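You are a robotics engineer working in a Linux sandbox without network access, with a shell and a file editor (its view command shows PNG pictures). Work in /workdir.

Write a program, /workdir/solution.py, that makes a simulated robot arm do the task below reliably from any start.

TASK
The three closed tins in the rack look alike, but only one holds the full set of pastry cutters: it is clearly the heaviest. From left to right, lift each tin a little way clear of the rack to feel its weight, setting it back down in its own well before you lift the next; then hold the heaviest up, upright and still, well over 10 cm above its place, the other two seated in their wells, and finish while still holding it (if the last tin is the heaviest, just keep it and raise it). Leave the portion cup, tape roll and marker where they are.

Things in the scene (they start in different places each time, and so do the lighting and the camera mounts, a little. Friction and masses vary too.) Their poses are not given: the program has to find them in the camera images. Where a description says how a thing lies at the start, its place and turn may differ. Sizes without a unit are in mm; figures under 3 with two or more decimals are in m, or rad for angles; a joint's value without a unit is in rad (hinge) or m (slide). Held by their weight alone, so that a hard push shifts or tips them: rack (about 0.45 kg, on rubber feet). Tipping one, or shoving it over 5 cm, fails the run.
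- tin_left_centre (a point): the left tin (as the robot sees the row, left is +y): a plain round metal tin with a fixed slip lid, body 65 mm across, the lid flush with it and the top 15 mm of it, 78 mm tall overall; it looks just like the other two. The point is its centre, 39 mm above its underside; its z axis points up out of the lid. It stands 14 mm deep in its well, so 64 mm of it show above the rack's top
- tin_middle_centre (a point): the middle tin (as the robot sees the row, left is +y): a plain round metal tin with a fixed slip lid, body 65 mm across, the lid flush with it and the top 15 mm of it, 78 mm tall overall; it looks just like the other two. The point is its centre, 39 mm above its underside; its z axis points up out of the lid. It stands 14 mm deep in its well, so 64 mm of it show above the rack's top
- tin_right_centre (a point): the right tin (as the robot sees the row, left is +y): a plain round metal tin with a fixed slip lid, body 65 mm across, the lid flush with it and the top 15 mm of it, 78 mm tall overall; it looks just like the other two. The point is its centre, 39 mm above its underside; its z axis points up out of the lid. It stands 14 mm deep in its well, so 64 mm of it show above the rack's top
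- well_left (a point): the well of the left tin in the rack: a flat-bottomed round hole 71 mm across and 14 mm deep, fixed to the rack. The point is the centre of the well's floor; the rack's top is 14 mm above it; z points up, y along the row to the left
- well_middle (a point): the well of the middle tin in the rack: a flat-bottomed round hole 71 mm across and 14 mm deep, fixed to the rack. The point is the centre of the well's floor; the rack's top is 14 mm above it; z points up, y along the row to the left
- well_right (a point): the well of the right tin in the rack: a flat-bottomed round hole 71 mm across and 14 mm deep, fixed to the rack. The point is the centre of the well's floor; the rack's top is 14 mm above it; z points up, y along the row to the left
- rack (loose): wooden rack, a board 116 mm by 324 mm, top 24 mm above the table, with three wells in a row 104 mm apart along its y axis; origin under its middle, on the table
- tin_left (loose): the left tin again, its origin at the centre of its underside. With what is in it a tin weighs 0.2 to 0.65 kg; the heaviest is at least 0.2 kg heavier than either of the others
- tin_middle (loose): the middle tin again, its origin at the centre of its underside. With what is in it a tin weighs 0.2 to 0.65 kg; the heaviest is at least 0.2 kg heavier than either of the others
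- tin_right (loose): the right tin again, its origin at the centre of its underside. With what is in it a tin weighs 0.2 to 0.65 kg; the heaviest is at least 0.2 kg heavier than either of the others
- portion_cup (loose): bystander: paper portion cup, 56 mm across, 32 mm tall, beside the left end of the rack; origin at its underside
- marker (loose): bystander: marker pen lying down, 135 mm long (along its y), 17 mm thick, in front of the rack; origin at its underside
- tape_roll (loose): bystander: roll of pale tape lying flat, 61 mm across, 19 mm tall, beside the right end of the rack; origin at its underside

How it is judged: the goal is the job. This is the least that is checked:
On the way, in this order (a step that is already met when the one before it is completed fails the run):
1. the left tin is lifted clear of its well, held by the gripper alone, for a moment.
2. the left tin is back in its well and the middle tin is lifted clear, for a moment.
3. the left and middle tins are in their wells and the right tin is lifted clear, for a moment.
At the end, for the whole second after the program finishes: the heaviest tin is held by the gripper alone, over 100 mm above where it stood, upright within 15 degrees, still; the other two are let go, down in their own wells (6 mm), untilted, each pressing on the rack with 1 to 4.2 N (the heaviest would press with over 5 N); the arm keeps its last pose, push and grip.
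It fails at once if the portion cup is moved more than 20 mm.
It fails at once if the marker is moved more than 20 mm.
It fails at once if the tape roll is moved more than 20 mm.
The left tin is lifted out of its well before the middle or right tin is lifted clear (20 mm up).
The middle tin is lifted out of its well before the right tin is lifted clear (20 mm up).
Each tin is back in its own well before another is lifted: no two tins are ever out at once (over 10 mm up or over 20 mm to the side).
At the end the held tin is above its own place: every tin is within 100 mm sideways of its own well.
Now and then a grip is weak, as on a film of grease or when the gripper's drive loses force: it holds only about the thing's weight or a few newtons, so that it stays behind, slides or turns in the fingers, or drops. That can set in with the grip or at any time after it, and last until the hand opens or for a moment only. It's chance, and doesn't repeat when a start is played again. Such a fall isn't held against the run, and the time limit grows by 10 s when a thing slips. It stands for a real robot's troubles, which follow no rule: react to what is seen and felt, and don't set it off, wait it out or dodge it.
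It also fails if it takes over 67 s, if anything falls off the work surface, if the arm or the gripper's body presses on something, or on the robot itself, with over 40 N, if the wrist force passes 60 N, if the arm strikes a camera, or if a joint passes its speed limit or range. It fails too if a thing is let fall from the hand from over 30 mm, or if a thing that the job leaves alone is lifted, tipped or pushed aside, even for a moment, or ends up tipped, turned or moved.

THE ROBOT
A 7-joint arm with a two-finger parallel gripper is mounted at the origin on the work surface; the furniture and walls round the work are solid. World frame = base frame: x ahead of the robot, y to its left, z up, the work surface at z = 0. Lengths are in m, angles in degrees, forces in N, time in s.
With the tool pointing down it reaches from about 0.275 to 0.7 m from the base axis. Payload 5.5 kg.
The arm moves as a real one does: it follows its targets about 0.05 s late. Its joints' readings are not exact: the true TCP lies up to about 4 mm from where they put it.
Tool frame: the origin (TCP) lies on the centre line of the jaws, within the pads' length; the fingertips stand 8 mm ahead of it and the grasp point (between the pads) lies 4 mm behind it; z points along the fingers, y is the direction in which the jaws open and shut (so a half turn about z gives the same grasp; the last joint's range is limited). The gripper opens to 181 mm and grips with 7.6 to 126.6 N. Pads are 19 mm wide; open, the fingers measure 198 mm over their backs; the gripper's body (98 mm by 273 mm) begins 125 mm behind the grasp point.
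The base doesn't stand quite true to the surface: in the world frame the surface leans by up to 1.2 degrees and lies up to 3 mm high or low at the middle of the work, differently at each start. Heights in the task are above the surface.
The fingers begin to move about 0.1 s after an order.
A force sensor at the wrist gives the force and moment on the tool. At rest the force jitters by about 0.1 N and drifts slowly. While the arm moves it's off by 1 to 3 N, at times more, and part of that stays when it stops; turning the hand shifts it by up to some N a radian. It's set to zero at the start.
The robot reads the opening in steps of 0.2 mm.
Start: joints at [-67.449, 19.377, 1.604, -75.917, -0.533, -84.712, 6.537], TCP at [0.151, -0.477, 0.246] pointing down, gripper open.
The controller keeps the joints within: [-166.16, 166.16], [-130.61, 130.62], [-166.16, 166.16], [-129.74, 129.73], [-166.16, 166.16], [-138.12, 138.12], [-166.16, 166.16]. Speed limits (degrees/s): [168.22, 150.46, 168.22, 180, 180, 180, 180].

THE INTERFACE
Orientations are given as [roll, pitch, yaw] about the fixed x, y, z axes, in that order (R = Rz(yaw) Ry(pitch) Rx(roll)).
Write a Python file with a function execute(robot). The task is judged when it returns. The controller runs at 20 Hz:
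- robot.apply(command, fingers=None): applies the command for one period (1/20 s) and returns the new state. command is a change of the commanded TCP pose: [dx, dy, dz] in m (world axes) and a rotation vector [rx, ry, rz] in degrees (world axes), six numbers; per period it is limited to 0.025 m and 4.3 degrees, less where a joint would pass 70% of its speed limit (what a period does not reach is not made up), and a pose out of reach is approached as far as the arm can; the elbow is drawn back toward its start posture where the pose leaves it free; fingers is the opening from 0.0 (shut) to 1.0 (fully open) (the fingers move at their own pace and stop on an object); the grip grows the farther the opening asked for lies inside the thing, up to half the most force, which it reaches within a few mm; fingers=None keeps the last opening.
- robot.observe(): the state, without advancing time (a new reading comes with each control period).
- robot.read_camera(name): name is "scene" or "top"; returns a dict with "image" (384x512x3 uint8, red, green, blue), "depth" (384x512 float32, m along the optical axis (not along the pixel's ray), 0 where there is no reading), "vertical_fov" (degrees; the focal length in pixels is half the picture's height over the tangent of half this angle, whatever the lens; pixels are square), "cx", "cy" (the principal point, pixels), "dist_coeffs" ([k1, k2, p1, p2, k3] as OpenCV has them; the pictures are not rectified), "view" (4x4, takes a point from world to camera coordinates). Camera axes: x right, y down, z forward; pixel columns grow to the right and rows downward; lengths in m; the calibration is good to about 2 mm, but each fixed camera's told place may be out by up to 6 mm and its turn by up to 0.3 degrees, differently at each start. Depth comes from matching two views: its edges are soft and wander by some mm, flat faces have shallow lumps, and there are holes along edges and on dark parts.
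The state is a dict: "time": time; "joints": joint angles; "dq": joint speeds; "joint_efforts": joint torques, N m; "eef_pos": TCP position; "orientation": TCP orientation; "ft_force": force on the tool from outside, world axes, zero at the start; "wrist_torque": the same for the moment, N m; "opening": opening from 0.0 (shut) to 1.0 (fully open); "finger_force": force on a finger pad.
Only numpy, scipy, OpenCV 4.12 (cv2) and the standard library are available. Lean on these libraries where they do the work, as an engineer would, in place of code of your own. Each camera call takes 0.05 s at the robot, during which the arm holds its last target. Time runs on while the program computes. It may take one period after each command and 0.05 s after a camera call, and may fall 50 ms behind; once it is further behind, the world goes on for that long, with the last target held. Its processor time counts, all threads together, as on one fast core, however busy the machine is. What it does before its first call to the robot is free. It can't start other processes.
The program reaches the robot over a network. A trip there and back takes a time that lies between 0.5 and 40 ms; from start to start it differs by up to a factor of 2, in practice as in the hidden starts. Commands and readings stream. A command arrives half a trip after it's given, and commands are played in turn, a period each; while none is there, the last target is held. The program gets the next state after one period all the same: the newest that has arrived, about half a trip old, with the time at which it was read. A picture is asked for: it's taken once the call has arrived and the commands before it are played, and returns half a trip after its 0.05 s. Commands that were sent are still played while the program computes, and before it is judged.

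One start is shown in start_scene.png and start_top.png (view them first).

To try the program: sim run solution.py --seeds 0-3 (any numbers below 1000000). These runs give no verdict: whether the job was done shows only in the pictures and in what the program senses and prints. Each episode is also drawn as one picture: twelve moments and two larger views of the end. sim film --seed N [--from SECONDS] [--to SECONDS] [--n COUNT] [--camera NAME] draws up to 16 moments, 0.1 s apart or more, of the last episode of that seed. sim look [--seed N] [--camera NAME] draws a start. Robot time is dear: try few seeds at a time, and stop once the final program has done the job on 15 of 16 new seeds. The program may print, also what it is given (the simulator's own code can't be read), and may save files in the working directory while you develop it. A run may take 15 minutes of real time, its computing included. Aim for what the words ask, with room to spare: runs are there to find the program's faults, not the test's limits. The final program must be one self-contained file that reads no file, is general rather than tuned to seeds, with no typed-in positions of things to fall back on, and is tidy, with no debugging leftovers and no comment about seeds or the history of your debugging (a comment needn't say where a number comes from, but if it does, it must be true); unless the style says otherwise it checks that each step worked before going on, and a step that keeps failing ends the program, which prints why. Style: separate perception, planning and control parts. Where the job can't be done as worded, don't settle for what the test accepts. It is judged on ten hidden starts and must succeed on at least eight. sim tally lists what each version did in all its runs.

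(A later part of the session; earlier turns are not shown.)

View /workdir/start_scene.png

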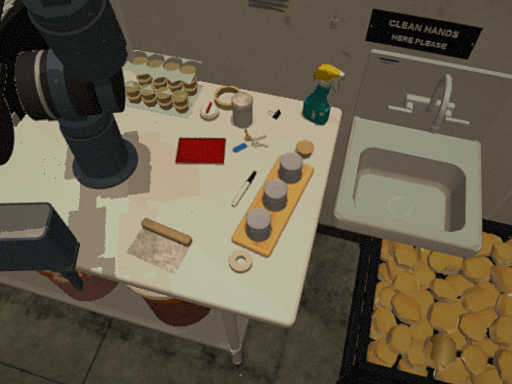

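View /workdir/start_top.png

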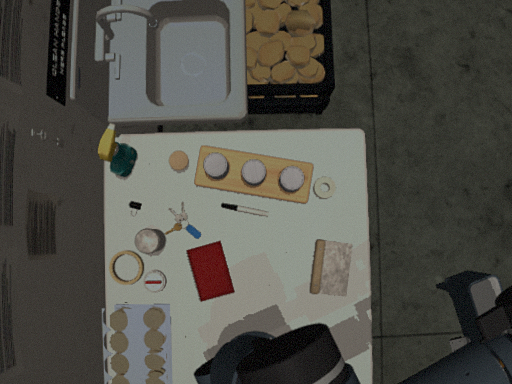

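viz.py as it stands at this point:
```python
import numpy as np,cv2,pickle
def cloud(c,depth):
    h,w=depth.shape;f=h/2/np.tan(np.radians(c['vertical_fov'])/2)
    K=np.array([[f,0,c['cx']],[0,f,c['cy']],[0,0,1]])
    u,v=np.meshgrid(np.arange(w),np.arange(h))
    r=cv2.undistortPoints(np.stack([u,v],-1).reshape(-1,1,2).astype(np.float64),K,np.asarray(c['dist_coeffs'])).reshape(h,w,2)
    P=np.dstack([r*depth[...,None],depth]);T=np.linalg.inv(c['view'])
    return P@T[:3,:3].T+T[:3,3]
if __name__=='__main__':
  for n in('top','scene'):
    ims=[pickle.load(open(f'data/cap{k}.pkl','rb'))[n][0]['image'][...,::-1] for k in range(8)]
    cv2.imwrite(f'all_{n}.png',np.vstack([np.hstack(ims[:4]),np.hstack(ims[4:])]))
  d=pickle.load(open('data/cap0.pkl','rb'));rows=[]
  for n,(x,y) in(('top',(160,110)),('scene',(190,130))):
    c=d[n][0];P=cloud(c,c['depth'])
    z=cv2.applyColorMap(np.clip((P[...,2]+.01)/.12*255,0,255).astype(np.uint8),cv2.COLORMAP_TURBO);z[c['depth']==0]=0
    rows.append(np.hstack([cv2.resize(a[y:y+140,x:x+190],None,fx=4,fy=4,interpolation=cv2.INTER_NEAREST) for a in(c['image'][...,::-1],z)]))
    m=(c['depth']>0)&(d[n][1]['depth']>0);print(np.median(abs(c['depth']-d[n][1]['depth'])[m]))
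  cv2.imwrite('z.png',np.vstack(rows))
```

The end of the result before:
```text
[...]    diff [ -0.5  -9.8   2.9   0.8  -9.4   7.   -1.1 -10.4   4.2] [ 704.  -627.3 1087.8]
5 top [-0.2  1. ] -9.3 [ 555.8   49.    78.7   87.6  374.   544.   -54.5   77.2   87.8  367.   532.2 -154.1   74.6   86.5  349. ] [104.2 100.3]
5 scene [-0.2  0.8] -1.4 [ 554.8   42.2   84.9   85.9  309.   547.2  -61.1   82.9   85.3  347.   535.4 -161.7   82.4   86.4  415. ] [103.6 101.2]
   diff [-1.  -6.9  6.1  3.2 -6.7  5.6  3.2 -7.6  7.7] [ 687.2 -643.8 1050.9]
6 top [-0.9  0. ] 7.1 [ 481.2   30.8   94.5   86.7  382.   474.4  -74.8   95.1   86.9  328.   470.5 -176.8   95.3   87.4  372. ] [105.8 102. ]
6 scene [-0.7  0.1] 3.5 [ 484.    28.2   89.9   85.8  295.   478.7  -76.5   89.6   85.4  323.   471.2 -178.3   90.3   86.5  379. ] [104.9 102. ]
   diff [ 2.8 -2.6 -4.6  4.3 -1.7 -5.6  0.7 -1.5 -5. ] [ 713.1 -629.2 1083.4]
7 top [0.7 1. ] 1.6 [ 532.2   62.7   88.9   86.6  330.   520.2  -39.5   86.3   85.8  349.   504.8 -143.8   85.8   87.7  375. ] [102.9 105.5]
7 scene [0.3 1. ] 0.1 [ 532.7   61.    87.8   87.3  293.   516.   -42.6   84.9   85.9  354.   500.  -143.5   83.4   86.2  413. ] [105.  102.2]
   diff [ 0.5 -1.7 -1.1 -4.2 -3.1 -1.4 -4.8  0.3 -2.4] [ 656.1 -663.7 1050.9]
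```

```bash
cd /workdir; cat > exp1.py <<'E'
import numpy as np, cv2, pickle, glob, sys
from scipy.spatial.transform import Rotation as Rot
def cloud(c,depth):
    h,w=depth.shape;f=h/2/np.tan(np.radians(c['vertical_fov'])/2)
    K=np.array([[f,0,c['cx']],[0,f,c['cy']],[0,0,1]])
    u,v=np.meshgrid(np.arange(w),np.arange(h))
    r=cv2.undistortPoints(np.stack([u,v],-1).reshape(-1,1,2).astype(np.float64),K,np.asarray(c['dist_coeffs'])).reshape(h,w,2)
    P=np.dstack([r*depth[...,None],depth]);T=np.linalg.inv(c['view'])
    return P@T[:3,:3].T+T[:3,3]
def find(c):
    P=cloud(c,c['depth']);ok=c['depth']>0
    r=np.hypot(P[...,0],P[...,1]);reg=ok&(r>.25)&(r<.75)&(P[...,0]>.2)
    Q=P[reg&(abs(P[...,2])<.03)];A=np.c_[Q[:,:2]-[.55,0],np.ones(len(Q))];w=np.ones(len(Q),bool)
    for t in(.012,.008,.006,.005):
        co=np.linalg.lstsq(A[w],Q[w,2],rcond=None)[0];w=abs(A@co-Q[:,2])<t
    H=P[...,2]-((P[...,0]-.55)*co[0]+P[...,1]*co[1]+co[2])
    N,L=cv2.connectedComponents((reg&(H>.078)&(H<.1)).astype(np.uint8));C=[]
    for i in range(1,N):
        q=P[L==i]
        if len(q)>150:C.append(q.mean(0)-[0,0,co[2]])
    return np.array(sorted([c for c in C if c[0]>.42 and abs(c[1])<.25],key=lambda c:-c[1]))
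def execute(robot):
    log=[];pics=[];tag=['']
    def step(d=np.zeros(6),f=None):
        s=robot.apply(list(d),f);log.append(dict(s,tag=tag[0],f=f));return s
    def wait(n,f=None):
        for _ in range(n):step(f=f)
    def move(p,R,T,f=None):
        s=robot.observe();d=np.r_[p-s['eef_pos'],(R*Rot.from_euler('xyz',s['orientation'],degrees=True).inv()).as_rotvec(degrees=True)]
        t=np.linspace(0,1,int(T*20)+1)
        for k in np.diff(10*t**3-15*t**4+6*t**5):step(d*k,f)
        wait(5)
        print(tag[0],np.round((robot.observe()['eef_pos']-p)*1000,1))
    C=(find(robot.read_camera('top'))+find(robot.read_camera('scene')))/2;print(C)
    row=C[0]-C[2];a=np.degrees(np.arctan2(row[1],row[0]))-90
    R0=Rot.from_euler('xyz',[180,0,a],degrees=True);R1=Rot.from_euler('xyz',[180,0,a-90],degrees=True)
    up=np.array([0,0,1.]);o=.095/.181
    tag[0]='go';move(C[0]+up*.04,R1,3,o)
    for i in range(3):
        g=C[i]-up*.035
        tag[0]='over';move(C[i]+up*.04,R1,1,o)
        tag[0]='down';move(g,R1,1);wait(6)
        tag[0]='touch';F0=robot.observe()['ft_force'];ax=R1.apply([0,1,0])
        for w in np.arange(.09,.06,-.001):
            s=step(f=w/.181);F=(s['ft_force']-F0)@ax
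            if abs(F)>.5:break
        off=np.sign(F)*(s['opening']*.181-.065)/2;print('off',off,F)
        g=g+ax*off*-1*-1*-1 if False else g+ax*off
        tag[0]='centre';move(g,R1,.5,s['opening'])
        tag[0]='grip';wait(14,.05/.181)
        tag[0]='lift';move(g+up*.035,R1,1);tag[0]='hold';wait(20)
        pics.append([robot.read_camera(n) for n in('top','scene')])
        if i==2:
            tag[0]='high';move(g+up*.15,R1,1.5);wait(10);pics.append([robot.read_camera(n) for n in('top','scene')]);move(g+up*.035,R1,1.5)
        tag[0]='lower';move(g+up*.001,R1,1.2)
        tag[0]='open';wait(15,o)
        tag[0]='up';move(C[i]+up*.04,R1,1)
    pickle.dump((log,pics,C),open('/workdir/data/exp1.pkl','wb'))
E
sim run exp1.py --seeds 0; ls pics
python - <<'E'
import pickle,numpy as np
np.set_printoptions(precision=2,suppress=True,linewidth=200)
log,_,_=pickle.load(open('/workdir/data/exp1.pkl','rb'))
for i,s in enumerate(log):
    if (i<260 and (s['tag'] in('touch','grip','centre') or i%2==0)) or i%6==0:print(f"{s['time']:.2f} {s['tag']:6} z{s['eef_pos'][2]*1000:.1f} o{s['opening']*181:.1f} c{(s['f'] or 0)*181:.0f} ff{s['finger_force']:.1f}",s['ft_force'],s['wrist_torque'],s['joint_efforts'][[1,3]])
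E
```

```text
seed 0: ran (40.81 s, 0.14 s of it while the program computed)
  peaks (forces smoothed over 0.04 s; joint_speed as a share of its limit): {'wrist_N': 9.78, 'joint_speed': 0.45}
  printed:
    [[ 0.51201558  0.06751789  0.08700427]
     [ 0.48684399 -0.0298646   0.08493721]
     [ 0.46120033 -0.13272808  0.08460019]]
    go [ 0.4 -1.6  1. ]
    over [-0.3  1.3 -0.6]
    down [-1.  -0.2 -0.2]
    off -0.014956950895819505 -0.6692495328377286
    centre [ 1.9  1.2 -0. ]
    lift [-0.1  0.2  0.6]
    lower [ 0.1  0.1 -0. ]
    up [0.8 0.  0.9]
    over [-0.2 -0.6 -0.4]
    down [-0.1  0.1 -0.3]
    off -0.01016771731917717 -1.2133945284335732
    centre [-0.4 -0.7 -0.5]
    lift [1.2 0.1 1.2]
    lower [-0.3  0.2 -0.3]
    up [-0.1 -0.3  0.4]
    over [0.4 0.1 0.5]
    down [-0.6  0.7 -1.5]
    off -0.00616217650962176 -0.7491526728815444
    centre [-0.1 -0.7  0.2]
    lift [ 0.2 -0.1  0.1]
    high [-0.7  0.1 -0.7]
    high [-0.5  0.1 -0.4]
    lower [-0.2  0.  -0.1]
    up [ 0.1 -0.5  0.4]
seed 0 drawn, picture: /workdir/pics/film_9_0.png
1 run
film_9_0.png
0.30 go     z246.1 o180.9 c95 ff0.0 [-0.06 -0.01 -0.02] [0.01 0.   0.01] [-54.65  25.75]
0.40 go     z246.1 o180.8 c95 ff0.0 [-0.01  0.01 -0.02] [-0.01  0.01 -0.01] [-58.77  23.25]
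0.50 go     z246.1 o165.8 c95 ff0.0 [-0.46 -0.19  0.05] [-0.01  0.05  0.01] [-86.06   5.46]
0.60 go     z245.3 o144.9 c95 ff0.0 [-0.63 -0.73 -0.12] [-0.06  0.03  0.01] [-110.03   -3.52]
0.70 go     z243.6 o123.1 c95 ff0.0 [-0.74 -0.39 -0.37] [-0.05  0.02 -0.  ] [-109.65   -0.5 ]
0.80 go     z242.4 o102.1 c95 ff0.0 [-0.62 -0.18 -0.41] [-0.04  0.02 -0.  ] [-103.87   -1.76]
0.90 go     z240.6 o95.8 c95 ff0.0 [-0.7  -0.78 -0.29] [-0.04  0.03 -0.01] [-98.15  -2.31]
1.00 go     z237.6 o95.1 c95 ff0.0 [-0.16 -0.36 -0.64] [-0.05  0.03  0.01] [-98.92  -2.88]
1.10 go     z233.7 o95.1 c95 ff0.0 [-0.03 -0.55 -0.39] [-0.05  0.03  0.  ] [-96.47  -2.38]
1.20 go     z229.1 o95.1 c95 ff0.0 [ 1.25  0.44 -0.53] [-0.05 -0.02 -0.  ] [-90.13  -1.61]
1.30 go     z224.0 o94.9 c95 ff0.0 [-0.85 -0.51 -0.29] [-0.02 -0.02  0.01] [-81.72  -0.55]
1.40 go     z218.3 o94.9 c95 ff0.0 [-0.09  0.99 -0.51] [-0.03  0.04 -0.  ] [-71.35   1.  ]
1.50 go     z211.9 o94.9 c95 ff0.0 [ 0.91  0.78 -0.12] [-0.01  0.    0.01] [-60.51   2.59]
1.60 go     z205.1 o94.9 c95 ff0.0 [0.96 0.69 0.33] [-0.01 -0.02  0.01] [-49.55   4.34]
1.70 go     z198.0 o94.9 c95 ff0.0 [ 0.82 -0.38 -0.21] [-0.03 -0.01 -0.  ] [-39.48   6.13]
1.80 go     z190.8 o94.9 c95 ff0.0 [ 0.32  0.   -0.46] [-0.03 -0.03 -0.02] [-32.25   7.74]
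1.90 go     z184.4 o94.9 c95 ff0.0 [ 1.91 -0.98 -0.21] [-0.02 -0.04 -0.  ] [22.83  9.42]
2.00 go     z178.9 o94.9 c95 ff0.0 [ 1.49 -0.49  0.16] [ 0.01 -0.02  0.  ] [44.07  9.35]
2.10 go     z171.1 o94.9 c95 ff0.0 [ 2.03 -0.44  1.3 ] [ 0.   -0.12  0.  ] [30.51 39.23]
2.20 go     z161.7 o94.9 c95 ff0.0 [-0.19 -0.52 -0.54] [ 0.05  0.02 -0.  ] [15.2  57.37]
2.30 go     z155.2 o94.9 c95 ff0.0 [2.05 0.71 0.56] [ 0.03 -0.08 -0.  ] [ 5.17 49.4 ]
2.40 go     z149.4 o94.9 c95 ff0.0 [ 2.31 -0.55 -1.05] [ 0.03 -0.1  -0.  ] [-3.9  48.21]
2.50 go     z144.1 o94.9 c95 ff0.0 [ 1.91 -0.5  -0.81] [ 0.03 -0.11  0.  ] [-13.5   47.33]
2.60 go     z139.5 o94.9 c95 ff0.0 [ 1.99 -1.33 -0.62] [ 0.03 -0.1  -0.01] [-22.26  45.92]
2.70 go     z135.7 o94.9 c95 ff0.0 [ 2.33 -0.03 -1.25] [ 0.02 -0.1  -0.  ] [-29.38  44.58]
2.80 go     z132.7 o94.9 c95 ff0.0 [ 3.18 -0.94 -1.22] [ 0.01 -0.1  -0.  ] [-34.62  43.5 ]
2.90 go     z130.5 o94.9 c95 ff0.0 [ 2.7  -1.12 -0.14] [ 0.01 -0.08 -0.01] [-29.83  46.29]
3.00 go     z129.2 o94.9 c95 ff0.0 [ 2.37 -1.02 -0.11] [ 0.07 -0.12  0.  ] [-36.03  41.54]
3.10 go     z128.1 o94.9 c95 ff0.0 [ 3.06 -0.34 -0.17] [ 0.02 -0.12  0.01] [-41.63  41.4 ]
3.20 go     z127.5 o94.9 c95 ff0.0 [ 2.35 -1.35 -0.44] [-0.03 -0.1   0.  ] [-39.24  42.85]
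3.30 go     z127.7 o94.9 c0 ff0.0 [ 2.32 -1.16 -0.32] [-0.01 -0.07  0.01] [-31.88  43.84]
3.40 go     z128.0 o94.9 c0 ff0.0 [ 1.98 -1.28  0.01] [-0.02 -0.06  0.  ] [-25.54  44.5 ]
3.50 go     z128.0 o94.9 c0 ff0.0 [ 2.03 -0.81 -0.14] [-0.01 -0.05  0.  ] [-25.85  44.44]
3.60 over   z127.8 o94.9 c95 ff0.0 [ 1.84 -0.89 -0.44] [-0.02 -0.07  0.01] [-27.92  44.44]
3.70 over   z127.5 o94.9 c95 ff0.0 [ 2.04 -1.04 -0.34] [-0.02 -0.07  0.01] [-28.6   44.48]
3.80 over   z127.4 o94.9 c95 ff0.0 [ 2.16 -1.15 -0.31] [-0.02 -0.07  0.  ] [-28.23  44.46]
3.90 over   z127.3 o94.9 c95 ff0.0 [ 2.2  -1.31 -0.45] [-0.03 -0.07 -0.  ] [-27.93  44.44]
4.00 over   z127.1 o94.9 c95 ff0.0 [ 1.84 -0.89 -0.3 ] [-0.01 -0.07  0.  ] [-28.    44.46]
4.10 over   z126.9 o94.9 c95 ff0.0 [ 2.13 -1.01 -0.24] [-0.02 -0.07  0.01] [-28.29  44.47]
4.20 over   z126.7 o94.9 c95 ff0.0 [ 2.27 -0.89 -0.06] [-0.02 -0.07  0.01] [-28.56  44.49]
4.30 over   z126.6 o94.9 c95 ff0.0 [ 2.47 -0.98 -0.25] [-0.02 -0.08  0.  ] [-28.76  44.5 ]
4.40 over   z126.5 o94.9 c95 ff0.0 [ 2.12 -0.97 -0.44] [-0.01 -0.08  0.  ] [-28.87  44.5 ]
4.50 over   z126.5 o94.9 c95 ff0.0 [ 2.38 -1.04 -0.47] [-0.02 -0.08  0.  ] [-28.9   44.49]
4.60 over   z126.4 o94.9 c0 ff0.0 [ 2.36 -0.99 -0.42] [-0.02 -0.08 -0.  ] [-28.83  44.47]
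4.70 over   z126.4 o94.9 c0 ff0.0 [ 2.18 -1.   -0.29] [-0.03 -0.07  0.  ] [-28.83  44.46]
4.80 down   z126.4 o94.9 c0 ff0.0 [ 2.24 -1.03 -0.44] [-0.02 -0.07 -0.  ] [-28.93  44.47]
4.90 down   z126.3 o94.9 c0 ff0.0 [ 2.5  -1.05 -0.15] [-0.01 -0.09 -0.  ] [-24.89  42.52]
5.00 down   z125.0 o94.9 c0 ff0.0 [ 1.16 -1.64 -0.08] [-0.05  0.07  0.01] [-14.47  21.57]
5.10 down   z121.1 o94.9 c0 ff0.0 [ 2.61 -0.73  0.7 ] [-0.01 -0.19 -0.  ] [ -8.2  -12.38]
5.20 down   z109.9 o94.9 c0 ff0.0 [ 2.56 -1.89 -0.25] [-0.02 -0.09  0.01] [-10.39  -2.67]
5.30 down   z95.4 o94.9 c0 ff0.0 [ 2.77 -1.38 -0.7 ] [-0.02 -0.06  0.01] [-21.11   2.94]
5.40 down   z81.1 o94.9 c0 ff0.0 [ 1.84 -0.69 -1.39] [-0.03 -0.07 -0.  ] [-29.44   1.93]
5.50 down   z68.0 o94.9 c0 ff0.0 [ 1.79 -1.56 -0.59] [-0.02 -0.08  0.  ] [-40.63   2.57]
5.60 down   z58.0 o94.9 c0 ff0.0 [ 1.97 -0.83 -0.5 ] [-0.01 -0.07  0.  ] [-51.23   4.59]
5.70 down   z52.6 o94.9 c0 ff0.0 [ 2.25 -1.48 -0.88] [-0.03 -0.08 -0.01] [-53.6    4.79]
5.80 down   z51.5 o94.9 c0 ff0.0 [ 2.5  -1.01 -0.39] [-0.01 -0.09 -0.  ] [-45.27   5.42]
5.90 down   z51.7 o94.9 c0 ff0.0 [ 2.52 -1.24  0.  ] [-0.02 -0.09 -0.  ] [-42.74  10.91]
6.00 down   z51.8 o94.9 c0 ff0.0 [ 2.75 -0.94 -0.02] [-0.02 -0.09  0.  ] [-34.82  17.74]
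6.10 down   z51.8 o94.9 c0 ff0.0 [ 2.58 -0.67 -0.08] [-0.01 -0.1   0.01] [-27.89  26.25]
6.20 down   z51.4 o94.9 c0 ff0.0 [ 2.59 -1.06 -0.13] [-0.02 -0.1   0.01] [-31.96  36.42]
6.30 down   z50.8 o94.9 c0 ff0.0 [ 1.51 -1.33 -0.77] [-0.03 -0.01  0.01] [-34.84  46.23]
6.35 touch  z50.8 o94.9 c90 ff0.0 [ 2.29 -1.01 -0.24] [-0.02 -0.07  0.  ] [-35.43  44.12]
6.40 centre z51.0 o94.9 c95 ff0.0 [ 2.48 -1.13 -0.36] [-0.02 -0.1   0.01] [-35.14  41.95]
6.45 centre z51.3 o94.7 c95 ff0.0 [ 2.33 -0.91 -0.16] [-0.02 -0.09 -0.  ] [-32.88  41.98]
6.50 centre z51.6 o92.3 c95 ff0.0 [ 1.48 -1.17 -0.17] [-0.02 -0.04 -0.  ] [-24.78  45.99]
6.55 centre z51.9 o94.0 c95 ff0.0 [ 0.84 -2.13 -0.43] [-0.08  0.01 -0.  ] [-15.6   50.05]
6.60 centre z52.4 o94.6 c95 ff0.0 [ 2.12 -1.78 -0.11] [-0.06 -0.08  0.  ] [-11.46  50.57]
6.65 centre z52.9 o94.7 c95 ff0.0 [ 2.43 -0.8  -0.13] [ 0.01 -0.04  0.01] [-14.86  47.81]
6.70 centre z53.2 o94.9 c95 ff0.0 [ 3.13 -0.55  0.32] [ 0.02 -0.07  0.01] [-24.99  43.68]
6.75 centre z53.2 o94.9 c95 ff0.0 [ 2.52 -0.99  0.12] [-0.   -0.11  0.01] [-38.86  39.36]
6.80 centre z52.9 o94.9 c95 ff3.6 [-4.5   2.68  4.9 ] [ 1.14  1.95 -0.06] [-52.02  36.76]
6.85 centre z52.4 o94.9 c95 ff3.6 [-3.65  2.73  6.6 ] [ 1.17  2.02 -0.06] [-58.91  37.07]
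6.90 centre z52.1 o94.9 c0 ff3.9 [-4.57  2.41  7.55] [ 1.07  2.16 -0.02] [-55.51  39.52]
6.95 centre z52.0 o94.9 c0 ff3.3 [-3.97  2.63  6.79] [ 1.06  1.9  -0.05] [-46.73  42.51]
7.00 centre z52.0 o94.9 c0 ff3.4 [-3.8   3.1   6.73] [ 1.16  1.87 -0.06] [-45.17  43.69]
7.05 centre z52.0 o94.9 c0 ff3.3 [-3.6   3.23  6.73] [ 1.26  1.83 -0.09] [-42.98  45.09]
7.10 centre z52.0 o94.9 c0 ff2.4 [-1.97  2.24  4.54] [ 0.83  1.28 -0.04] [-40.71  46.53]
7.15 grip   z52.0 o94.9 c50 ff1.9 [-1.07  2.35  1.57] [ 0.81  0.87 -0.06] [-38.43  45.57]
7.20 grip   z52.3 o94.9 c50 ff1.5 [-0.38  0.78 -0.93] [ 0.37  0.65 -0.01] [-38.42  43.98]
7.25 grip   z52.5 o94.7 c50 ff3.4 [-4.62  1.9   0.4 ] [ 0.76  1.79 -0.01] [-38.47  44.32]
7.30 grip   z52.6 o89.0 c50 ff2.6 [-3.42  1.19 -0.72] [ 0.59  1.37 -0.01] [-36.64  45.83]
7.35 grip   z52.7 o79.9 c50 ff2.2 [-2.61  1.01 -0.82] [ 0.53  1.17 -0.01] [-34.51  45.76]
7.40 grip   z52.9 o69.5 c50 ff2.1 [-2.44  0.81 -1.13] [ 0.47  1.1  -0.  ] [-32.43  45.4 ]
7.45 grip   z53.0 o64.1 c50 ff63.2 [ 0.76 -1.31 -6.71] [0.05 0.18 0.02] [-34.45  44.17]
7.50 grip   z53.0 o64.1 c50 ff63.2 [ 1.99 -0.44 -6.3 ] [0.19 0.22 0.  ] [-38.75  44.54]
7.55 grip   z52.9 o64.1 c50 ff63.2 [ 2.24 -1.4  -3.97] [-0.17 -0.   -0.01] [-40.43  44.27]
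7.60 grip   z52.9 o64.1 c50 ff63.2 [ 2.01 -1.87 -4.68] [-0.29  0.11 -0.02] [-40.35  44.09]
7.65 grip   z52.9 o64.1 c50 ff63.2 [ 2.29 -1.69 -5.95] [-0.2   0.04 -0.01] [-40.15  44.5 ]
7.70 grip   z53.0 o64.1 c50 ff63.2 [ 2.67 -0.9  -6.66] [-0.03 -0.06  0.01] [-39.88  44.54]
7.75 grip   z53.0 o64.1 c50 ff63.2 [ 2.59 -0.75 -6.65] [ 0.   -0.06  0.01] [-39.6   44.45]
7.80 grip   z53.1 o64.1 c50 ff63.2 [ 2.82 -0.57 -6.57] [ 0.01 -0.06  0.01] [-39.37  44.37]
7.90 lift   z53.2 o64.1 c0 ff63.2 [ 2.46 -0.92 -6.65] [-0.06  0.02 -0.01] [-39.74  44.67]
8.00 lift   z53.4 o64.1 c0 ff63.2 [ 2.55 -0.97 -6.55] [-0.01 -0.09  0.  ] [-49.73  45.81]
8.10 lift   z54.3 o64.1 c0 ff63.2 [ 2.8  -0.65 -6.41] [ 0.01 -0.09 -0.01] [-87.31  46.  ]
8.20 lift   z56.1 o64.1 c0 ff63.2 [ 1.85 -0.94 -7.23] [-0.01 -0.04  0.  ] [-130.61   46.85]
8.30 lift   z61.5 o64.1 c0 ff63.2 [ 2.43 -1.31 -6.98] [-0.02 -0.05  0.  ] [-123.3    46.93]
8.40 lift   z69.6 o64.1 c0 ff63.2 [ 2.17 -1.06 -5.83] [-0.   -0.07 -0.  ] [-103.45   45.45]
8.50 lift   z77.3 o64.1 c0 ff63.2 [ 2.57 -0.75 -6.02] [ 0.01 -0.1  -0.  ] [-93.15  44.5 ]
8.60 lift   z83.0 o64.1 c0 ff63.2 [ 2.58 -1.51 -6.35] [-0.02 -0.09  0.01] [-91.87  44.07]
8.70 lift   z86.2 o64.1 c0 ff63.2 [ 2.22 -1.25 -5.82] [-0.   -0.07  0.  ] [-93.6   43.86]
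8.80 lift   z87.3 o64.1 c0 ff63.2 [ 2.57 -0.98 -6.29] [ 0.   -0.08  0.01] [-96.13  44.2 ]
8.90 lift   z87.4 o64.1 c0 ff63.2 [ 2.32 -0.98 -6.6 ] [-0.01 -0.06 -0.  ] [-90.12  45.54]
9.00 lift   z87.5 o64.1 c0 ff63.2 [ 2.26 -1.09 -6.38] [-0.02 -0.07  0.01] [-85.79  45.75]
9.10 hold   z87.6 o64.1 c0 ff63.2 [ 2.13 -1.07 -6.48] [-0.02 -0.07  0.01] [-80.93  45.5 ]
9.20 hold   z87.8 o64.1 c0 ff63.2 [ 2.27 -1.19 -6.43] [-0.01 -0.06 -0.  ] [-75.35  45.51]
9.30 hold   z87.9 o64.1 c0 ff63.2 [ 2.25 -1.15 -6.28] [-0.01 -0.05 -0.  ] [-69.05  45.55]
9.40 hold   z88.0 o64.1 c0 ff63.2 [ 2.3  -1.09 -6.32] [-0.01 -0.07 -0.01] [-62.06  45.55]
9.50 hold   z88.1 o64.1 c0 ff63.2 [ 2.24 -1.1  -6.48] [-0.01 -0.05  0.  ] [-54.4   45.55]
9.60 hold   z88.2 o64.1 c0 ff63.2 [ 2.37 -1.22 -6.28] [-0.02 -0.06  0.  ] [-46.1   45.56]
9.70 hold   z88.4 o64.1 c0 ff63.2 [ 2.26 -1.32 -6.4 ] [-0.02 -0.06  0.  ] [-37.19  45.57]
9.80 hold   z88.4 o64.1 c0 ff63.2 [ 2.3  -1.26 -6.29] [-0.02 -0.07  0.  ] [-32.63  45.38]
9.90 hold   z88.0 o64.1 c0 ff63.2 [ 1.98 -1.17 -6.19] [-0.03 -0.05  0.  ] [-37.47  45.59]
10.00 hold   z87.4 o64.1 c0 ff63.2 [ 2.18 -1.39 -6.3 ] [-0.02 -0.06  0.  ] [-39.66  45.65]
10.28 lower  z87.2 o64.1 c0 ff63.2 [ 2.31 -1.17 -6.15] [-0.01 -0.06 -0.  ] [-38.55  45.42]
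10.38 lower  z87.2 o64.1 c0 ff63.2 [ 2.17 -1.26 -6.16] [-0.01 -0.07 -0.  ] [-34.07  45.19]
10.48 lower  z86.9 o64.1 c0 ff63.2 [ 2.72 -1.57 -5.97] [-0.11 -0.13  0.01] [-31.7  39.2]
10.58 lower  z85.8 o64.1 c0 ff63.2 [ 1.37 -1.3  -5.7 ] [-0.03  0.08  0.  ] [-31.49  23.4 ]
10.68 lower  z83.8 o64.1 c0 ff63.2 [ 3.77 -1.   -4.92] [ 0.02 -0.23  0.01] [-31.91  -2.24]
10.78 lower  z79.2 o64.1 c0 ff63.2 [ 2.1  -1.33 -5.67] [ 0.01 -0.13 -0.  ] [-32.33   0.04]
10.88 lower  z72.8 o64.1 c0 ff63.2 [ 2.02 -1.16 -6.09] [-0.02 -0.    0.01] [-35.82   4.73]
10.98 lower  z66.8 o64.1 c0 ff63.2 [ 2.52 -1.33 -6.73] [-0.02 -0.05 -0.01] [-39.13   4.02]
11.08 lower  z61.6 o64.1 c0 ff63.2 [ 2.15 -1.43 -7.23] [-0.01 -0.06 -0.01] [-41.74   3.82]
11.18 lower  z57.4 o64.1 c0 ff63.2 [ 1.93 -0.92 -7.24] [-0.01 -0.06 -0.  ] [-44.02   4.16]
11.28 lower  z54.6 o64.1 c0 ff63.2 [ 1.79 -1.15 -6.8 ] [-0.02 -0.05  0.  ] [-45.4    4.25]
11.38 lower  z53.2 o64.1 c0 ff63.2 [ 1.88 -1.09 -6.72] [-0.01 -0.06 -0.  ] [-45.03   4.07]
11.48 lower  z53.0 o64.1 c0 ff63.2 [ 1.35 -0.74 -4.28] [0.04 0.11 0.  ] [-43.17   3.77]
11.58 lower  z53.0 o64.1 c0 ff63.2 [ 1.62 -0.88 -5.25] [ 0.02  0.08 -0.01] [-42.92   4.5 ]
11.68 lower  z53.0 o64.1 c0 ff63.2 [ 1.98 -0.88 -5.81] [ 0.   -0.01  0.  ] [-41.59   5.36]
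11.78 open   z53.0 o64.1 c95 ff63.2 [ 2.41 -0.97 -6.4 ] [ 0.   -0.09  0.01] [-39.81   6.45]
11.88 open   z53.1 o70.2 c95 ff0.0 [ 2.02 -1.14 -0.56] [-0.03 -0.06  0.01] [-37.57   7.75]
11.98 open   z53.1 o88.6 c95 ff0.0 [ 2.48 -1.06 -0.34] [-0.03 -0.07  0.  ] [-34.89   9.24]
12.08 open   z53.1 o94.2 c95 ff0.0 [ 2.67 -1.51 -0.26] [-0.08 -0.1  -0.  ] [-31.82  10.95]
12.18 open   z53.0 o94.9 c95 ff0.0 [ 2.54 -0.99 -0.21] [-0.01 -0.09  0.  ] [-34.91  12.85]
12.28 open   z52.6 o94.9 c95 ff0.0 [ 2.24 -0.89 -0.32] [-0.   -0.07 -0.  ] [-38.12  14.96]
12.38 open   z52.5 o94.9 c95 ff0.0 [ 2.14 -0.73 -0.12] [-0.02 -0.08  0.01] [-37.8   17.26]
12.48 up     z52.5 o94.9 c0 ff0.0 [ 2.25 -0.83 -0.13] [-0.02 -0.08  0.  ] [-37.16  19.76]
12.58 up     z52.5 o94.9 c0 ff0.0 [ 2.33 -0.82 -0.14] [-0.01 -0.08  0.01] [-49.54  24.11]
12.68 up     z52.6 o94.9 c0 ff0.0 [ 3.11 -1.05 -0.58] [-0.   -0.19 -0.  ] [-116.91   37.46]
12.78 up     z55.9 o94.9 c0 ff0.0 [ 1.44 -1.02 -1.69] [-0.03 -0.03  0.02] [-151.83   50.59]
12.88 up     z67.6 o94.9 c0 ff0.0 [ 1.76 -0.74 -0.75] [-0.01 -0.09 -0.  ] [-131.7    45.92]
12.98 up     z83.9 o94.9 c0 ff0.0 [ 2.53 -1.71  0.18] [-0.02 -0.1   0.01] [-101.66   44.12]
13.08 up     z99.7 o94.9 c0 ff0.0 [ 3.36 -0.88  0.67] [-0.02 -0.09  0.  ] [-85.37  44.03]
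13.18 up     z112.9 o94.9 c0 ff0.0 [ 2.25 -0.79  0.83] [-0.01 -0.07  0.01] [-78.32  43.29]
13.28 up     z122.2 o94.9 c0 ff0.0 [ 2.11 -1.38 -0.01] [-0.04 -0.06 -0.01] [-74.6   41.63]
13.38 up     z127.0 o94.9 c0 ff0.0 [ 2.29 -0.99  0.22] [-0.02 -0.06  0.  ] [-75.7   41.39]
13.68 up     z127.9 o94.9 c0 ff0.0 [ 1.99 -0.76 -0.12] [-0.02 -0.06  0.  ] [-67.63  42.75]
13.98 over   z128.1 o94.9 c95 ff0.0 [2.64 0.81 1.2 ] [ 0.16 -0.17  0.01] [-115.34   -8.16]
14.28 over   z126.8 o94.9 c95 ff0.0 [ 2.68 -1.31  0.05] [-0.04 -0.09  0.01] [-86.76   2.78]
14.58 over   z125.5 o94.9 c95 ff0.0 [ 2.5  -1.96 -0.83] [-0.12 -0.06  0.01] [-84.39   4.74]
14.88 over   z124.6 o94.9 c0 ff0.0 [ 2.35 -1.11 -0.42] [-0.03 -0.09  0.01] [-90.97   2.6 ]
15.18 down   z123.1 o94.9 c0 ff0.0 [ 2.31 -0.82  0.19] [-0.03 -0.08  0.  ] [-46.18  -2.24]
15.48 down   z94.4 o94.9 c0 ff0.0 [ 1.83 -1.18  0.62] [-0.02 -0.06  0.01] [-21.59   0.24]
15.78 down   z56.7 o94.9 c0 ff0.0 [ 2.57 -0.69 -0.99] [-0.01 -0.06  0.  ] [-45.25   3.99]
16.08 down   z49.6 o94.9 c0 ff0.0 [ 2.4  -0.79 -0.07] [-0.01 -0.08  0.  ] [-49.37   3.57]
16.38 down   z49.6 o94.9 c0 ff0.0 [ 1.92 -0.93 -0.15] [-0.02 -0.07  0.01] [-52.18   5.72]
16.68 touch  z49.6 o91.6 c87 ff0.0 [ 2.19 -0.74 -0.29] [-0.01 -0.07  0.  ] [-54.12   8.22]
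16.98 centre z49.6 o84.3 c85 ff2.2 [ 7.27 -2.81  3.58] [-0.47 -1.32 -0.01] [-55.39  11.04]
17.28 centre z50.0 o85.3 c85 ff0.0 [ 2.14 -0.76 -0.01] [ 0.01 -0.06  0.01] [-18.63  44.64]
17.58 centre z49.5 o85.3 c0 ff0.0 [ 2.15 -1.45 -0.62] [-0.04 -0.07 -0.01] [-50.99  38.92]
17.88 grip   z49.4 o79.2 c50 ff0.0 [ 1.91 -1.11 -0.58] [-0.02 -0.07 -0.  ] [-68.17  40.74]
18.18 grip   z49.4 o63.0 c50 ff63.3 [ 0.79 -1.45  2.45] [-0.16  0.21 -0.02] [-85.83  42.24]
18.48 lift   z49.4 o63.0 c0 ff63.3 [ 2.06 -1.56 -2.83] [-0.05 -0.03 -0.  ] [-100.17   43.68]
18.78 lift   z56.4 o63.0 c0 ff63.3 [ 2.37 -0.78 -2.86] [-0.   -0.07 -0.  ] [-108.53   44.83]
19.08 lift   z76.2 o63.0 c0 ff63.3 [ 2.07 -1.13 -3.15] [-0.03 -0.09  0.  ] [-91.11  43.08]
19.38 lift   z86.1 o63.0 c0 ff63.3 [ 1.98 -1.17 -3.05] [-0.03 -0.06 -0.  ] [-88.18  42.33]
19.68 hold   z86.1 o63.0 c0 ff63.3 [ 2.21 -1.02 -3.09] [-0.01 -0.08  0.01] [-84.6   40.56]
19.98 hold   z86.1 o63.0 c0 ff63.3 [ 2.17 -1.13 -3.12] [-0.01 -0.07 -0.01] [-84.16  37.63]
20.28 hold   z86.1 o63.0 c0 ff63.3 [ 2.17 -1.1  -2.99] [-0.01 -0.07  0.  ] [-85.3   33.88]
20.58 hold   z86.0 o63.0 c0 ff63.3 [ 2.34 -0.99 -3.04] [-0.02 -0.07  0.01] [-87.9   29.36]
21.07 lower  z86.0 o63.0 c0 ff63.3 [ 2.36 -1.01 -3.07] [-0.02 -0.07 -0.01] [-74.99  12.94]
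21.37 lower  z78.6 o63.0 c0 ff63.3 [ 2.14 -1.   -2.03] [-0.01 -0.07  0.01] [-17.25   1.71]
21.67 lower  z59.6 o63.0 c0 ff63.3 [ 2.38 -0.55 -3.62] [-0.01 -0.08 -0.  ] [-37.29   2.22]
21.97 lower  z51.0 o63.0 c0 ff63.3 [ 2.04 -0.76 -2.91] [ 0.   -0.08  0.01] [-38.9    2.34]
22.27 lower  z50.6 o63.0 c0 ff63.3 [ 2.19 -0.86 -2.75] [-0.01 -0.08  0.  ] [-38.91   2.26]
22.57 open   z50.6 o87.9 c95 ff0.0 [ 2.28 -0.98 -0.03] [-0.02 -0.08  0.01] [-38.67   2.9 ]
22.87 open   z50.7 o94.9 c95 ff0.0 [ 2.58 -0.6  -0.08] [-0.02 -0.08  0.01] [-37.72   3.84]
23.17 up     z50.8 o94.9 c0 ff0.0 [ 2.26 -1.1  -0.13] [-0.03 -0.08  0.  ] [-48.92   7.34]
23.47 up     z64.8 o94.9 c0 ff0.0 [ 1.85 -2.   -1.08] [-0.04 -0.07  0.  ] [-125.05   48.48]
23.77 up     z108.9 o94.9 c0 ff0.0 [1.85 0.47 0.77] [ 0.05 -0.05 -0.01] [-75.81  43.76]
24.07 up     z125.2 o94.9 c0 ff0.0 [ 2.34 -0.98 -0.72] [-0.02 -0.08  0.  ] [-72.77  42.46]
24.37 over   z125.3 o94.9 c95 ff0.0 [ 2.68 -1.21 -0.25] [-0.03 -0.1  -0.  ] [-64.9   42.71]
24.67 over   z125.8 o94.9 c95 ff0.0 [2.36 0.86 0.3 ] [ 0.12 -0.16  0.01] [-97.75  -3.  ]
24.97 over   z126.3 o94.9 c95 ff0.0 [ 1.61 -1.35 -0.14] [-0.07 -0.08  0.  ] [-77.78   4.07]
25.27 over   z126.4 o94.9 c95 ff0.0 [ 2.39 -2.47 -0.05] [-0.11 -0.08 -0.  ] [-52.67   0.63]
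25.57 down   z125.0 o94.9 c0 ff0.0 [ 2.5  -1.23 -0.08] [-0.03 -0.09  0.01] [-49.77   2.74]
25.87 down   z117.7 o94.9 c0 ff0.0 [ 2.61 -1.3   0.77] [-0.03 -0.07  0.  ] [ 4.74 -3.59]
26.17 down   z77.5 o94.9 c0 ff0.0 [ 2.42 -1.12 -1.16] [-0.02 -0.07  0.01] [-25.66   1.5 ]
26.47 down   z49.2 o94.9 c0 ff0.0 [ 2.62 -1.27 -0.69] [-0.03 -0.09 -0.01] [-51.36   3.4 ]
26.77 down   z48.1 o94.9 c0 ff0.0 [ 2.24 -1.35 -0.25] [-0.04 -0.08 -0.  ] [-63.     2.24]
27.07 down   z48.0 o94.9 c0 ff0.0 [ 2.27 -1.35 -0.33] [-0.03 -0.06  0.  ] [-80.47   1.02]
27.37 touch  z48.0 o88.5 c85 ff0.0 [ 2.38 -1.29 -0.34] [-0.04 -0.08  0.  ] [-99.7   -1.26]
27.67 touch  z48.8 o82.4 c79 ff0.0 [ 2.11 -0.94 -0.1 ] [-0.02 -0.08 -0.  ] [-91.81  -1.69]
27.97 centre z48.5 o76.3 c77 ff1.1 [ 4.54 -1.92 -0.02] [-0.18 -0.73 -0.01] [-94.29   1.92]
28.27 centre z49.3 o77.3 c77 ff0.0 [ 1.26 -0.93 -0.52] [-0.02 -0.04 -0.  ] [-20.07  49.4 ]
28.57 centre z50.0 o77.3 c0 ff0.0 [ 2.53 -1.37 -0.4 ] [-0.04 -0.08  0.01] [-35.62  41.13]
28.87 grip   z50.0 o71.2 c50 ff0.0 [ 2.11 -1.12 -0.01] [-0.05 -0.07 -0.  ] [-30.26  40.94]
29.17 grip   z50.0 o64.3 c50 ff63.3 [-1.33  0.27  6.95] [0.36 0.94 0.03] [-30.41  41.16]
29.47 lift   z50.0 o64.3 c0 ff63.3 [-0.48 -0.4   9.21] [0.12 0.65 0.03] [-32.38  40.69]
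29.77 lift   z52.7 o64.3 c0 ff63.3 [ 1.96 -0.6  -3.93] [-0.02 -0.07  0.01] [-125.2    45.32]
30.07 lift   z74.7 o64.3 c0 ff63.3 [ 2.54 -1.33 -2.8 ] [-0.02 -0.1  -0.01] [-84.19  42.71]
30.37 lift   z84.7 o64.3 c0 ff63.3 [ 2.65 -1.06 -3.1 ] [-0.03 -0.1   0.01] [-86.79  42.26]
30.67 hold   z84.7 o64.3 c0 ff63.3 [ 2.69 -1.12 -3.23] [-0.01 -0.1   0.  ] [-86.61  40.17]
30.97 hold   z84.6 o64.3 c0 ff63.3 [ 2.65 -1.06 -3.23] [-0.01 -0.09 -0.  ] [-90.    36.65]
31.27 hold   z84.6 o64.3 c0 ff63.3 [ 2.77 -1.12 -3.22] [-0.02 -0.11  0.01] [-95.6  32. ]
31.57 hold   z84.9 o64.3 c0 ff63.3 [ 2.56 -1.1  -2.92] [-0.01 -0.09  0.01] [-92.05  26.36]
32.05 high   z85.4 o64.3 c0 ff63.3 [ 2.71 -0.87 -3.11] [-0.02 -0.14  0.  ] [-104.91   31.23]
32.35 high   z104.1 o64.3 c0 ff63.3 [ 2.22 -1.29 -4.05] [-0.01 -0.11  0.  ] [-103.66   47.49]
32.65 high   z144.3 o64.3 c0 ff63.3 [ 2.68 -1.65 -3.08] [-0.02 -0.09  0.01] [-89.58  48.4 ]
32.95 high   z183.0 o64.3 c0 ff63.3 [ 2.7  -1.25 -3.06] [-0.03 -0.09  0.01] [-78.04  45.09]
33.25 high   z198.6 o64.3 c0 ff63.3 [ 2.82 -0.99 -2.92] [-0.02 -0.09  0.01] [-83.47  44.09]
33.55 high   z198.9 o64.3 c0 ff63.3 [ 2.6  -0.93 -3.29] [-0.01 -0.09  0.  ] [-89.64  43.  ]
33.85 high   z199.4 o64.3 c0 ff63.3 [ 2.61 -1.14 -3.  ] [-0.01 -0.1   0.  ] [-85.71  38.47]
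34.33 high   z199.5 o64.3 c0 ff63.3 [ 2.45 -1.02 -3.11] [-0.02 -0.1  -0.01] [-87.5   27.89]
34.63 high   z195.2 o64.3 c0 ff63.3 [ 2.22 -0.71 -2.41] [-0.01 -0.09  0.01] [-12.68  -0.07]
34.93 high   z161.8 o64.3 c0 ff63.3 [ 2.31 -0.38 -3.74] [ 0.01 -0.09  0.01] [-22.27   1.98]
35.23 high   z119.5 o64.3 c0 ff63.3 [ 2.75 -1.34 -2.97] [-0.   -0.09  0.  ] [-25.49   4.12]
35.53 high   z89.7 o64.3 c0 ff63.3 [ 2.15 -1.6  -3.3 ] [-0.02 -0.08  0.  ] [-40.61   5.15]
35.83 high   z84.2 o64.3 c0 ff63.3 [ 2.04 -0.95 -2.94] [-0.02 -0.07  0.  ] [-37.26   3.88]
36.13 lower  z84.3 o64.3 c0 ff63.3 [ 2.08 -1.17 -2.81] [-0.03 -0.1  -0.  ] [-31.85   3.95]
36.43 lower  z78.9 o64.3 c0 ff63.3 [ 1.91 -1.06 -3.15] [-0.01 -0.07 -0.01] [-22.46   1.13]
36.73 lower  z63.7 o64.3 c0 ff63.3 [ 2.1  -0.91 -3.58] [-0.02 -0.06 -0.  ] [-30.24   1.65]
37.03 lower  z52.0 o64.3 c0 ff63.3 [ 2.62 -1.41 -3.84] [-0.01 -0.08  0.  ] [-37.53   2.29]
37.33 lower  z50.5 o64.3 c0 ff63.3 [ 2.4  -1.28 -2.88] [-0.04 -0.08 -0.  ] [-36.25   2.74]
37.63 open   z50.5 o70.2 c95 ff0.0 [ 2.3  -1.45 -0.06] [-0.03 -0.06 -0.  ] [-33.67   5.4 ]
37.93 open   z50.6 o94.9 c95 ff0.0 [ 2.28 -1.72  0.38] [-0.06 -0.09 -0.  ] [-28.51   9.22]
38.23 up     z50.4 o94.9 c0 ff0.0 [ 2.6  -1.63  0.16] [-0.05 -0.1   0.  ] [-30.28  14.15]
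38.53 up     z53.5 o94.9 c0 ff0.0 [ 1.46 -0.86 -1.21] [-0.01 -0.01  0.  ] [-142.94   51.57]
38.83 up     z95.7 o94.9 c0 ff0.0 [ 1.86 -0.43  0.59] [-0.03 -0.09 -0.01] [-81.42  44.02]
39.13 up     z123.7 o94.9 c0 ff0.0 [ 2.18 -0.65  0.28] [-0.   -0.09  0.01] [-69.76  39.97]
39.43 up     z125.0 o94.9 c0 ff0.0 [ 2.36 -1.04 -0.06] [-0.02 -0.08 -0.  ] [-68.07  41.5 ]
```

View /workdir/pics/film_9_0.png

```bash
cd /workdir; python - <<'E'
import pickle,numpy as np,cv2
from viz import cloud
log,pics,C=pickle.load(open('/workdir/data/exp1.pkl','rb'))
rows=[];r2=[];r3=[]
for t,c in pics:
    P=cloud(c,c['depth']);z=cv2.applyColorMap(np.clip((P[...,2]+.01)/.3*255,0,255).astype(np.uint8),cv2.COLORMAP_TURBO);z[c['depth']==0]=0
    f=lambda a:cv2.resize(a[70:270,190:340],None,fx=3,fy=3,interpolation=cv2.INTER_NEAREST)
    rows.append(f(c['image'][...,::-1]));r2.append(f(z));r3.append(cv2.resize(t['image'][...,::-1],(450,338)))
cv2.imwrite('z.png',np.vstack([np.hstack(rows),np.hstack(r2),np.hstack(r3)]))
E
```

View /workdir/z.png

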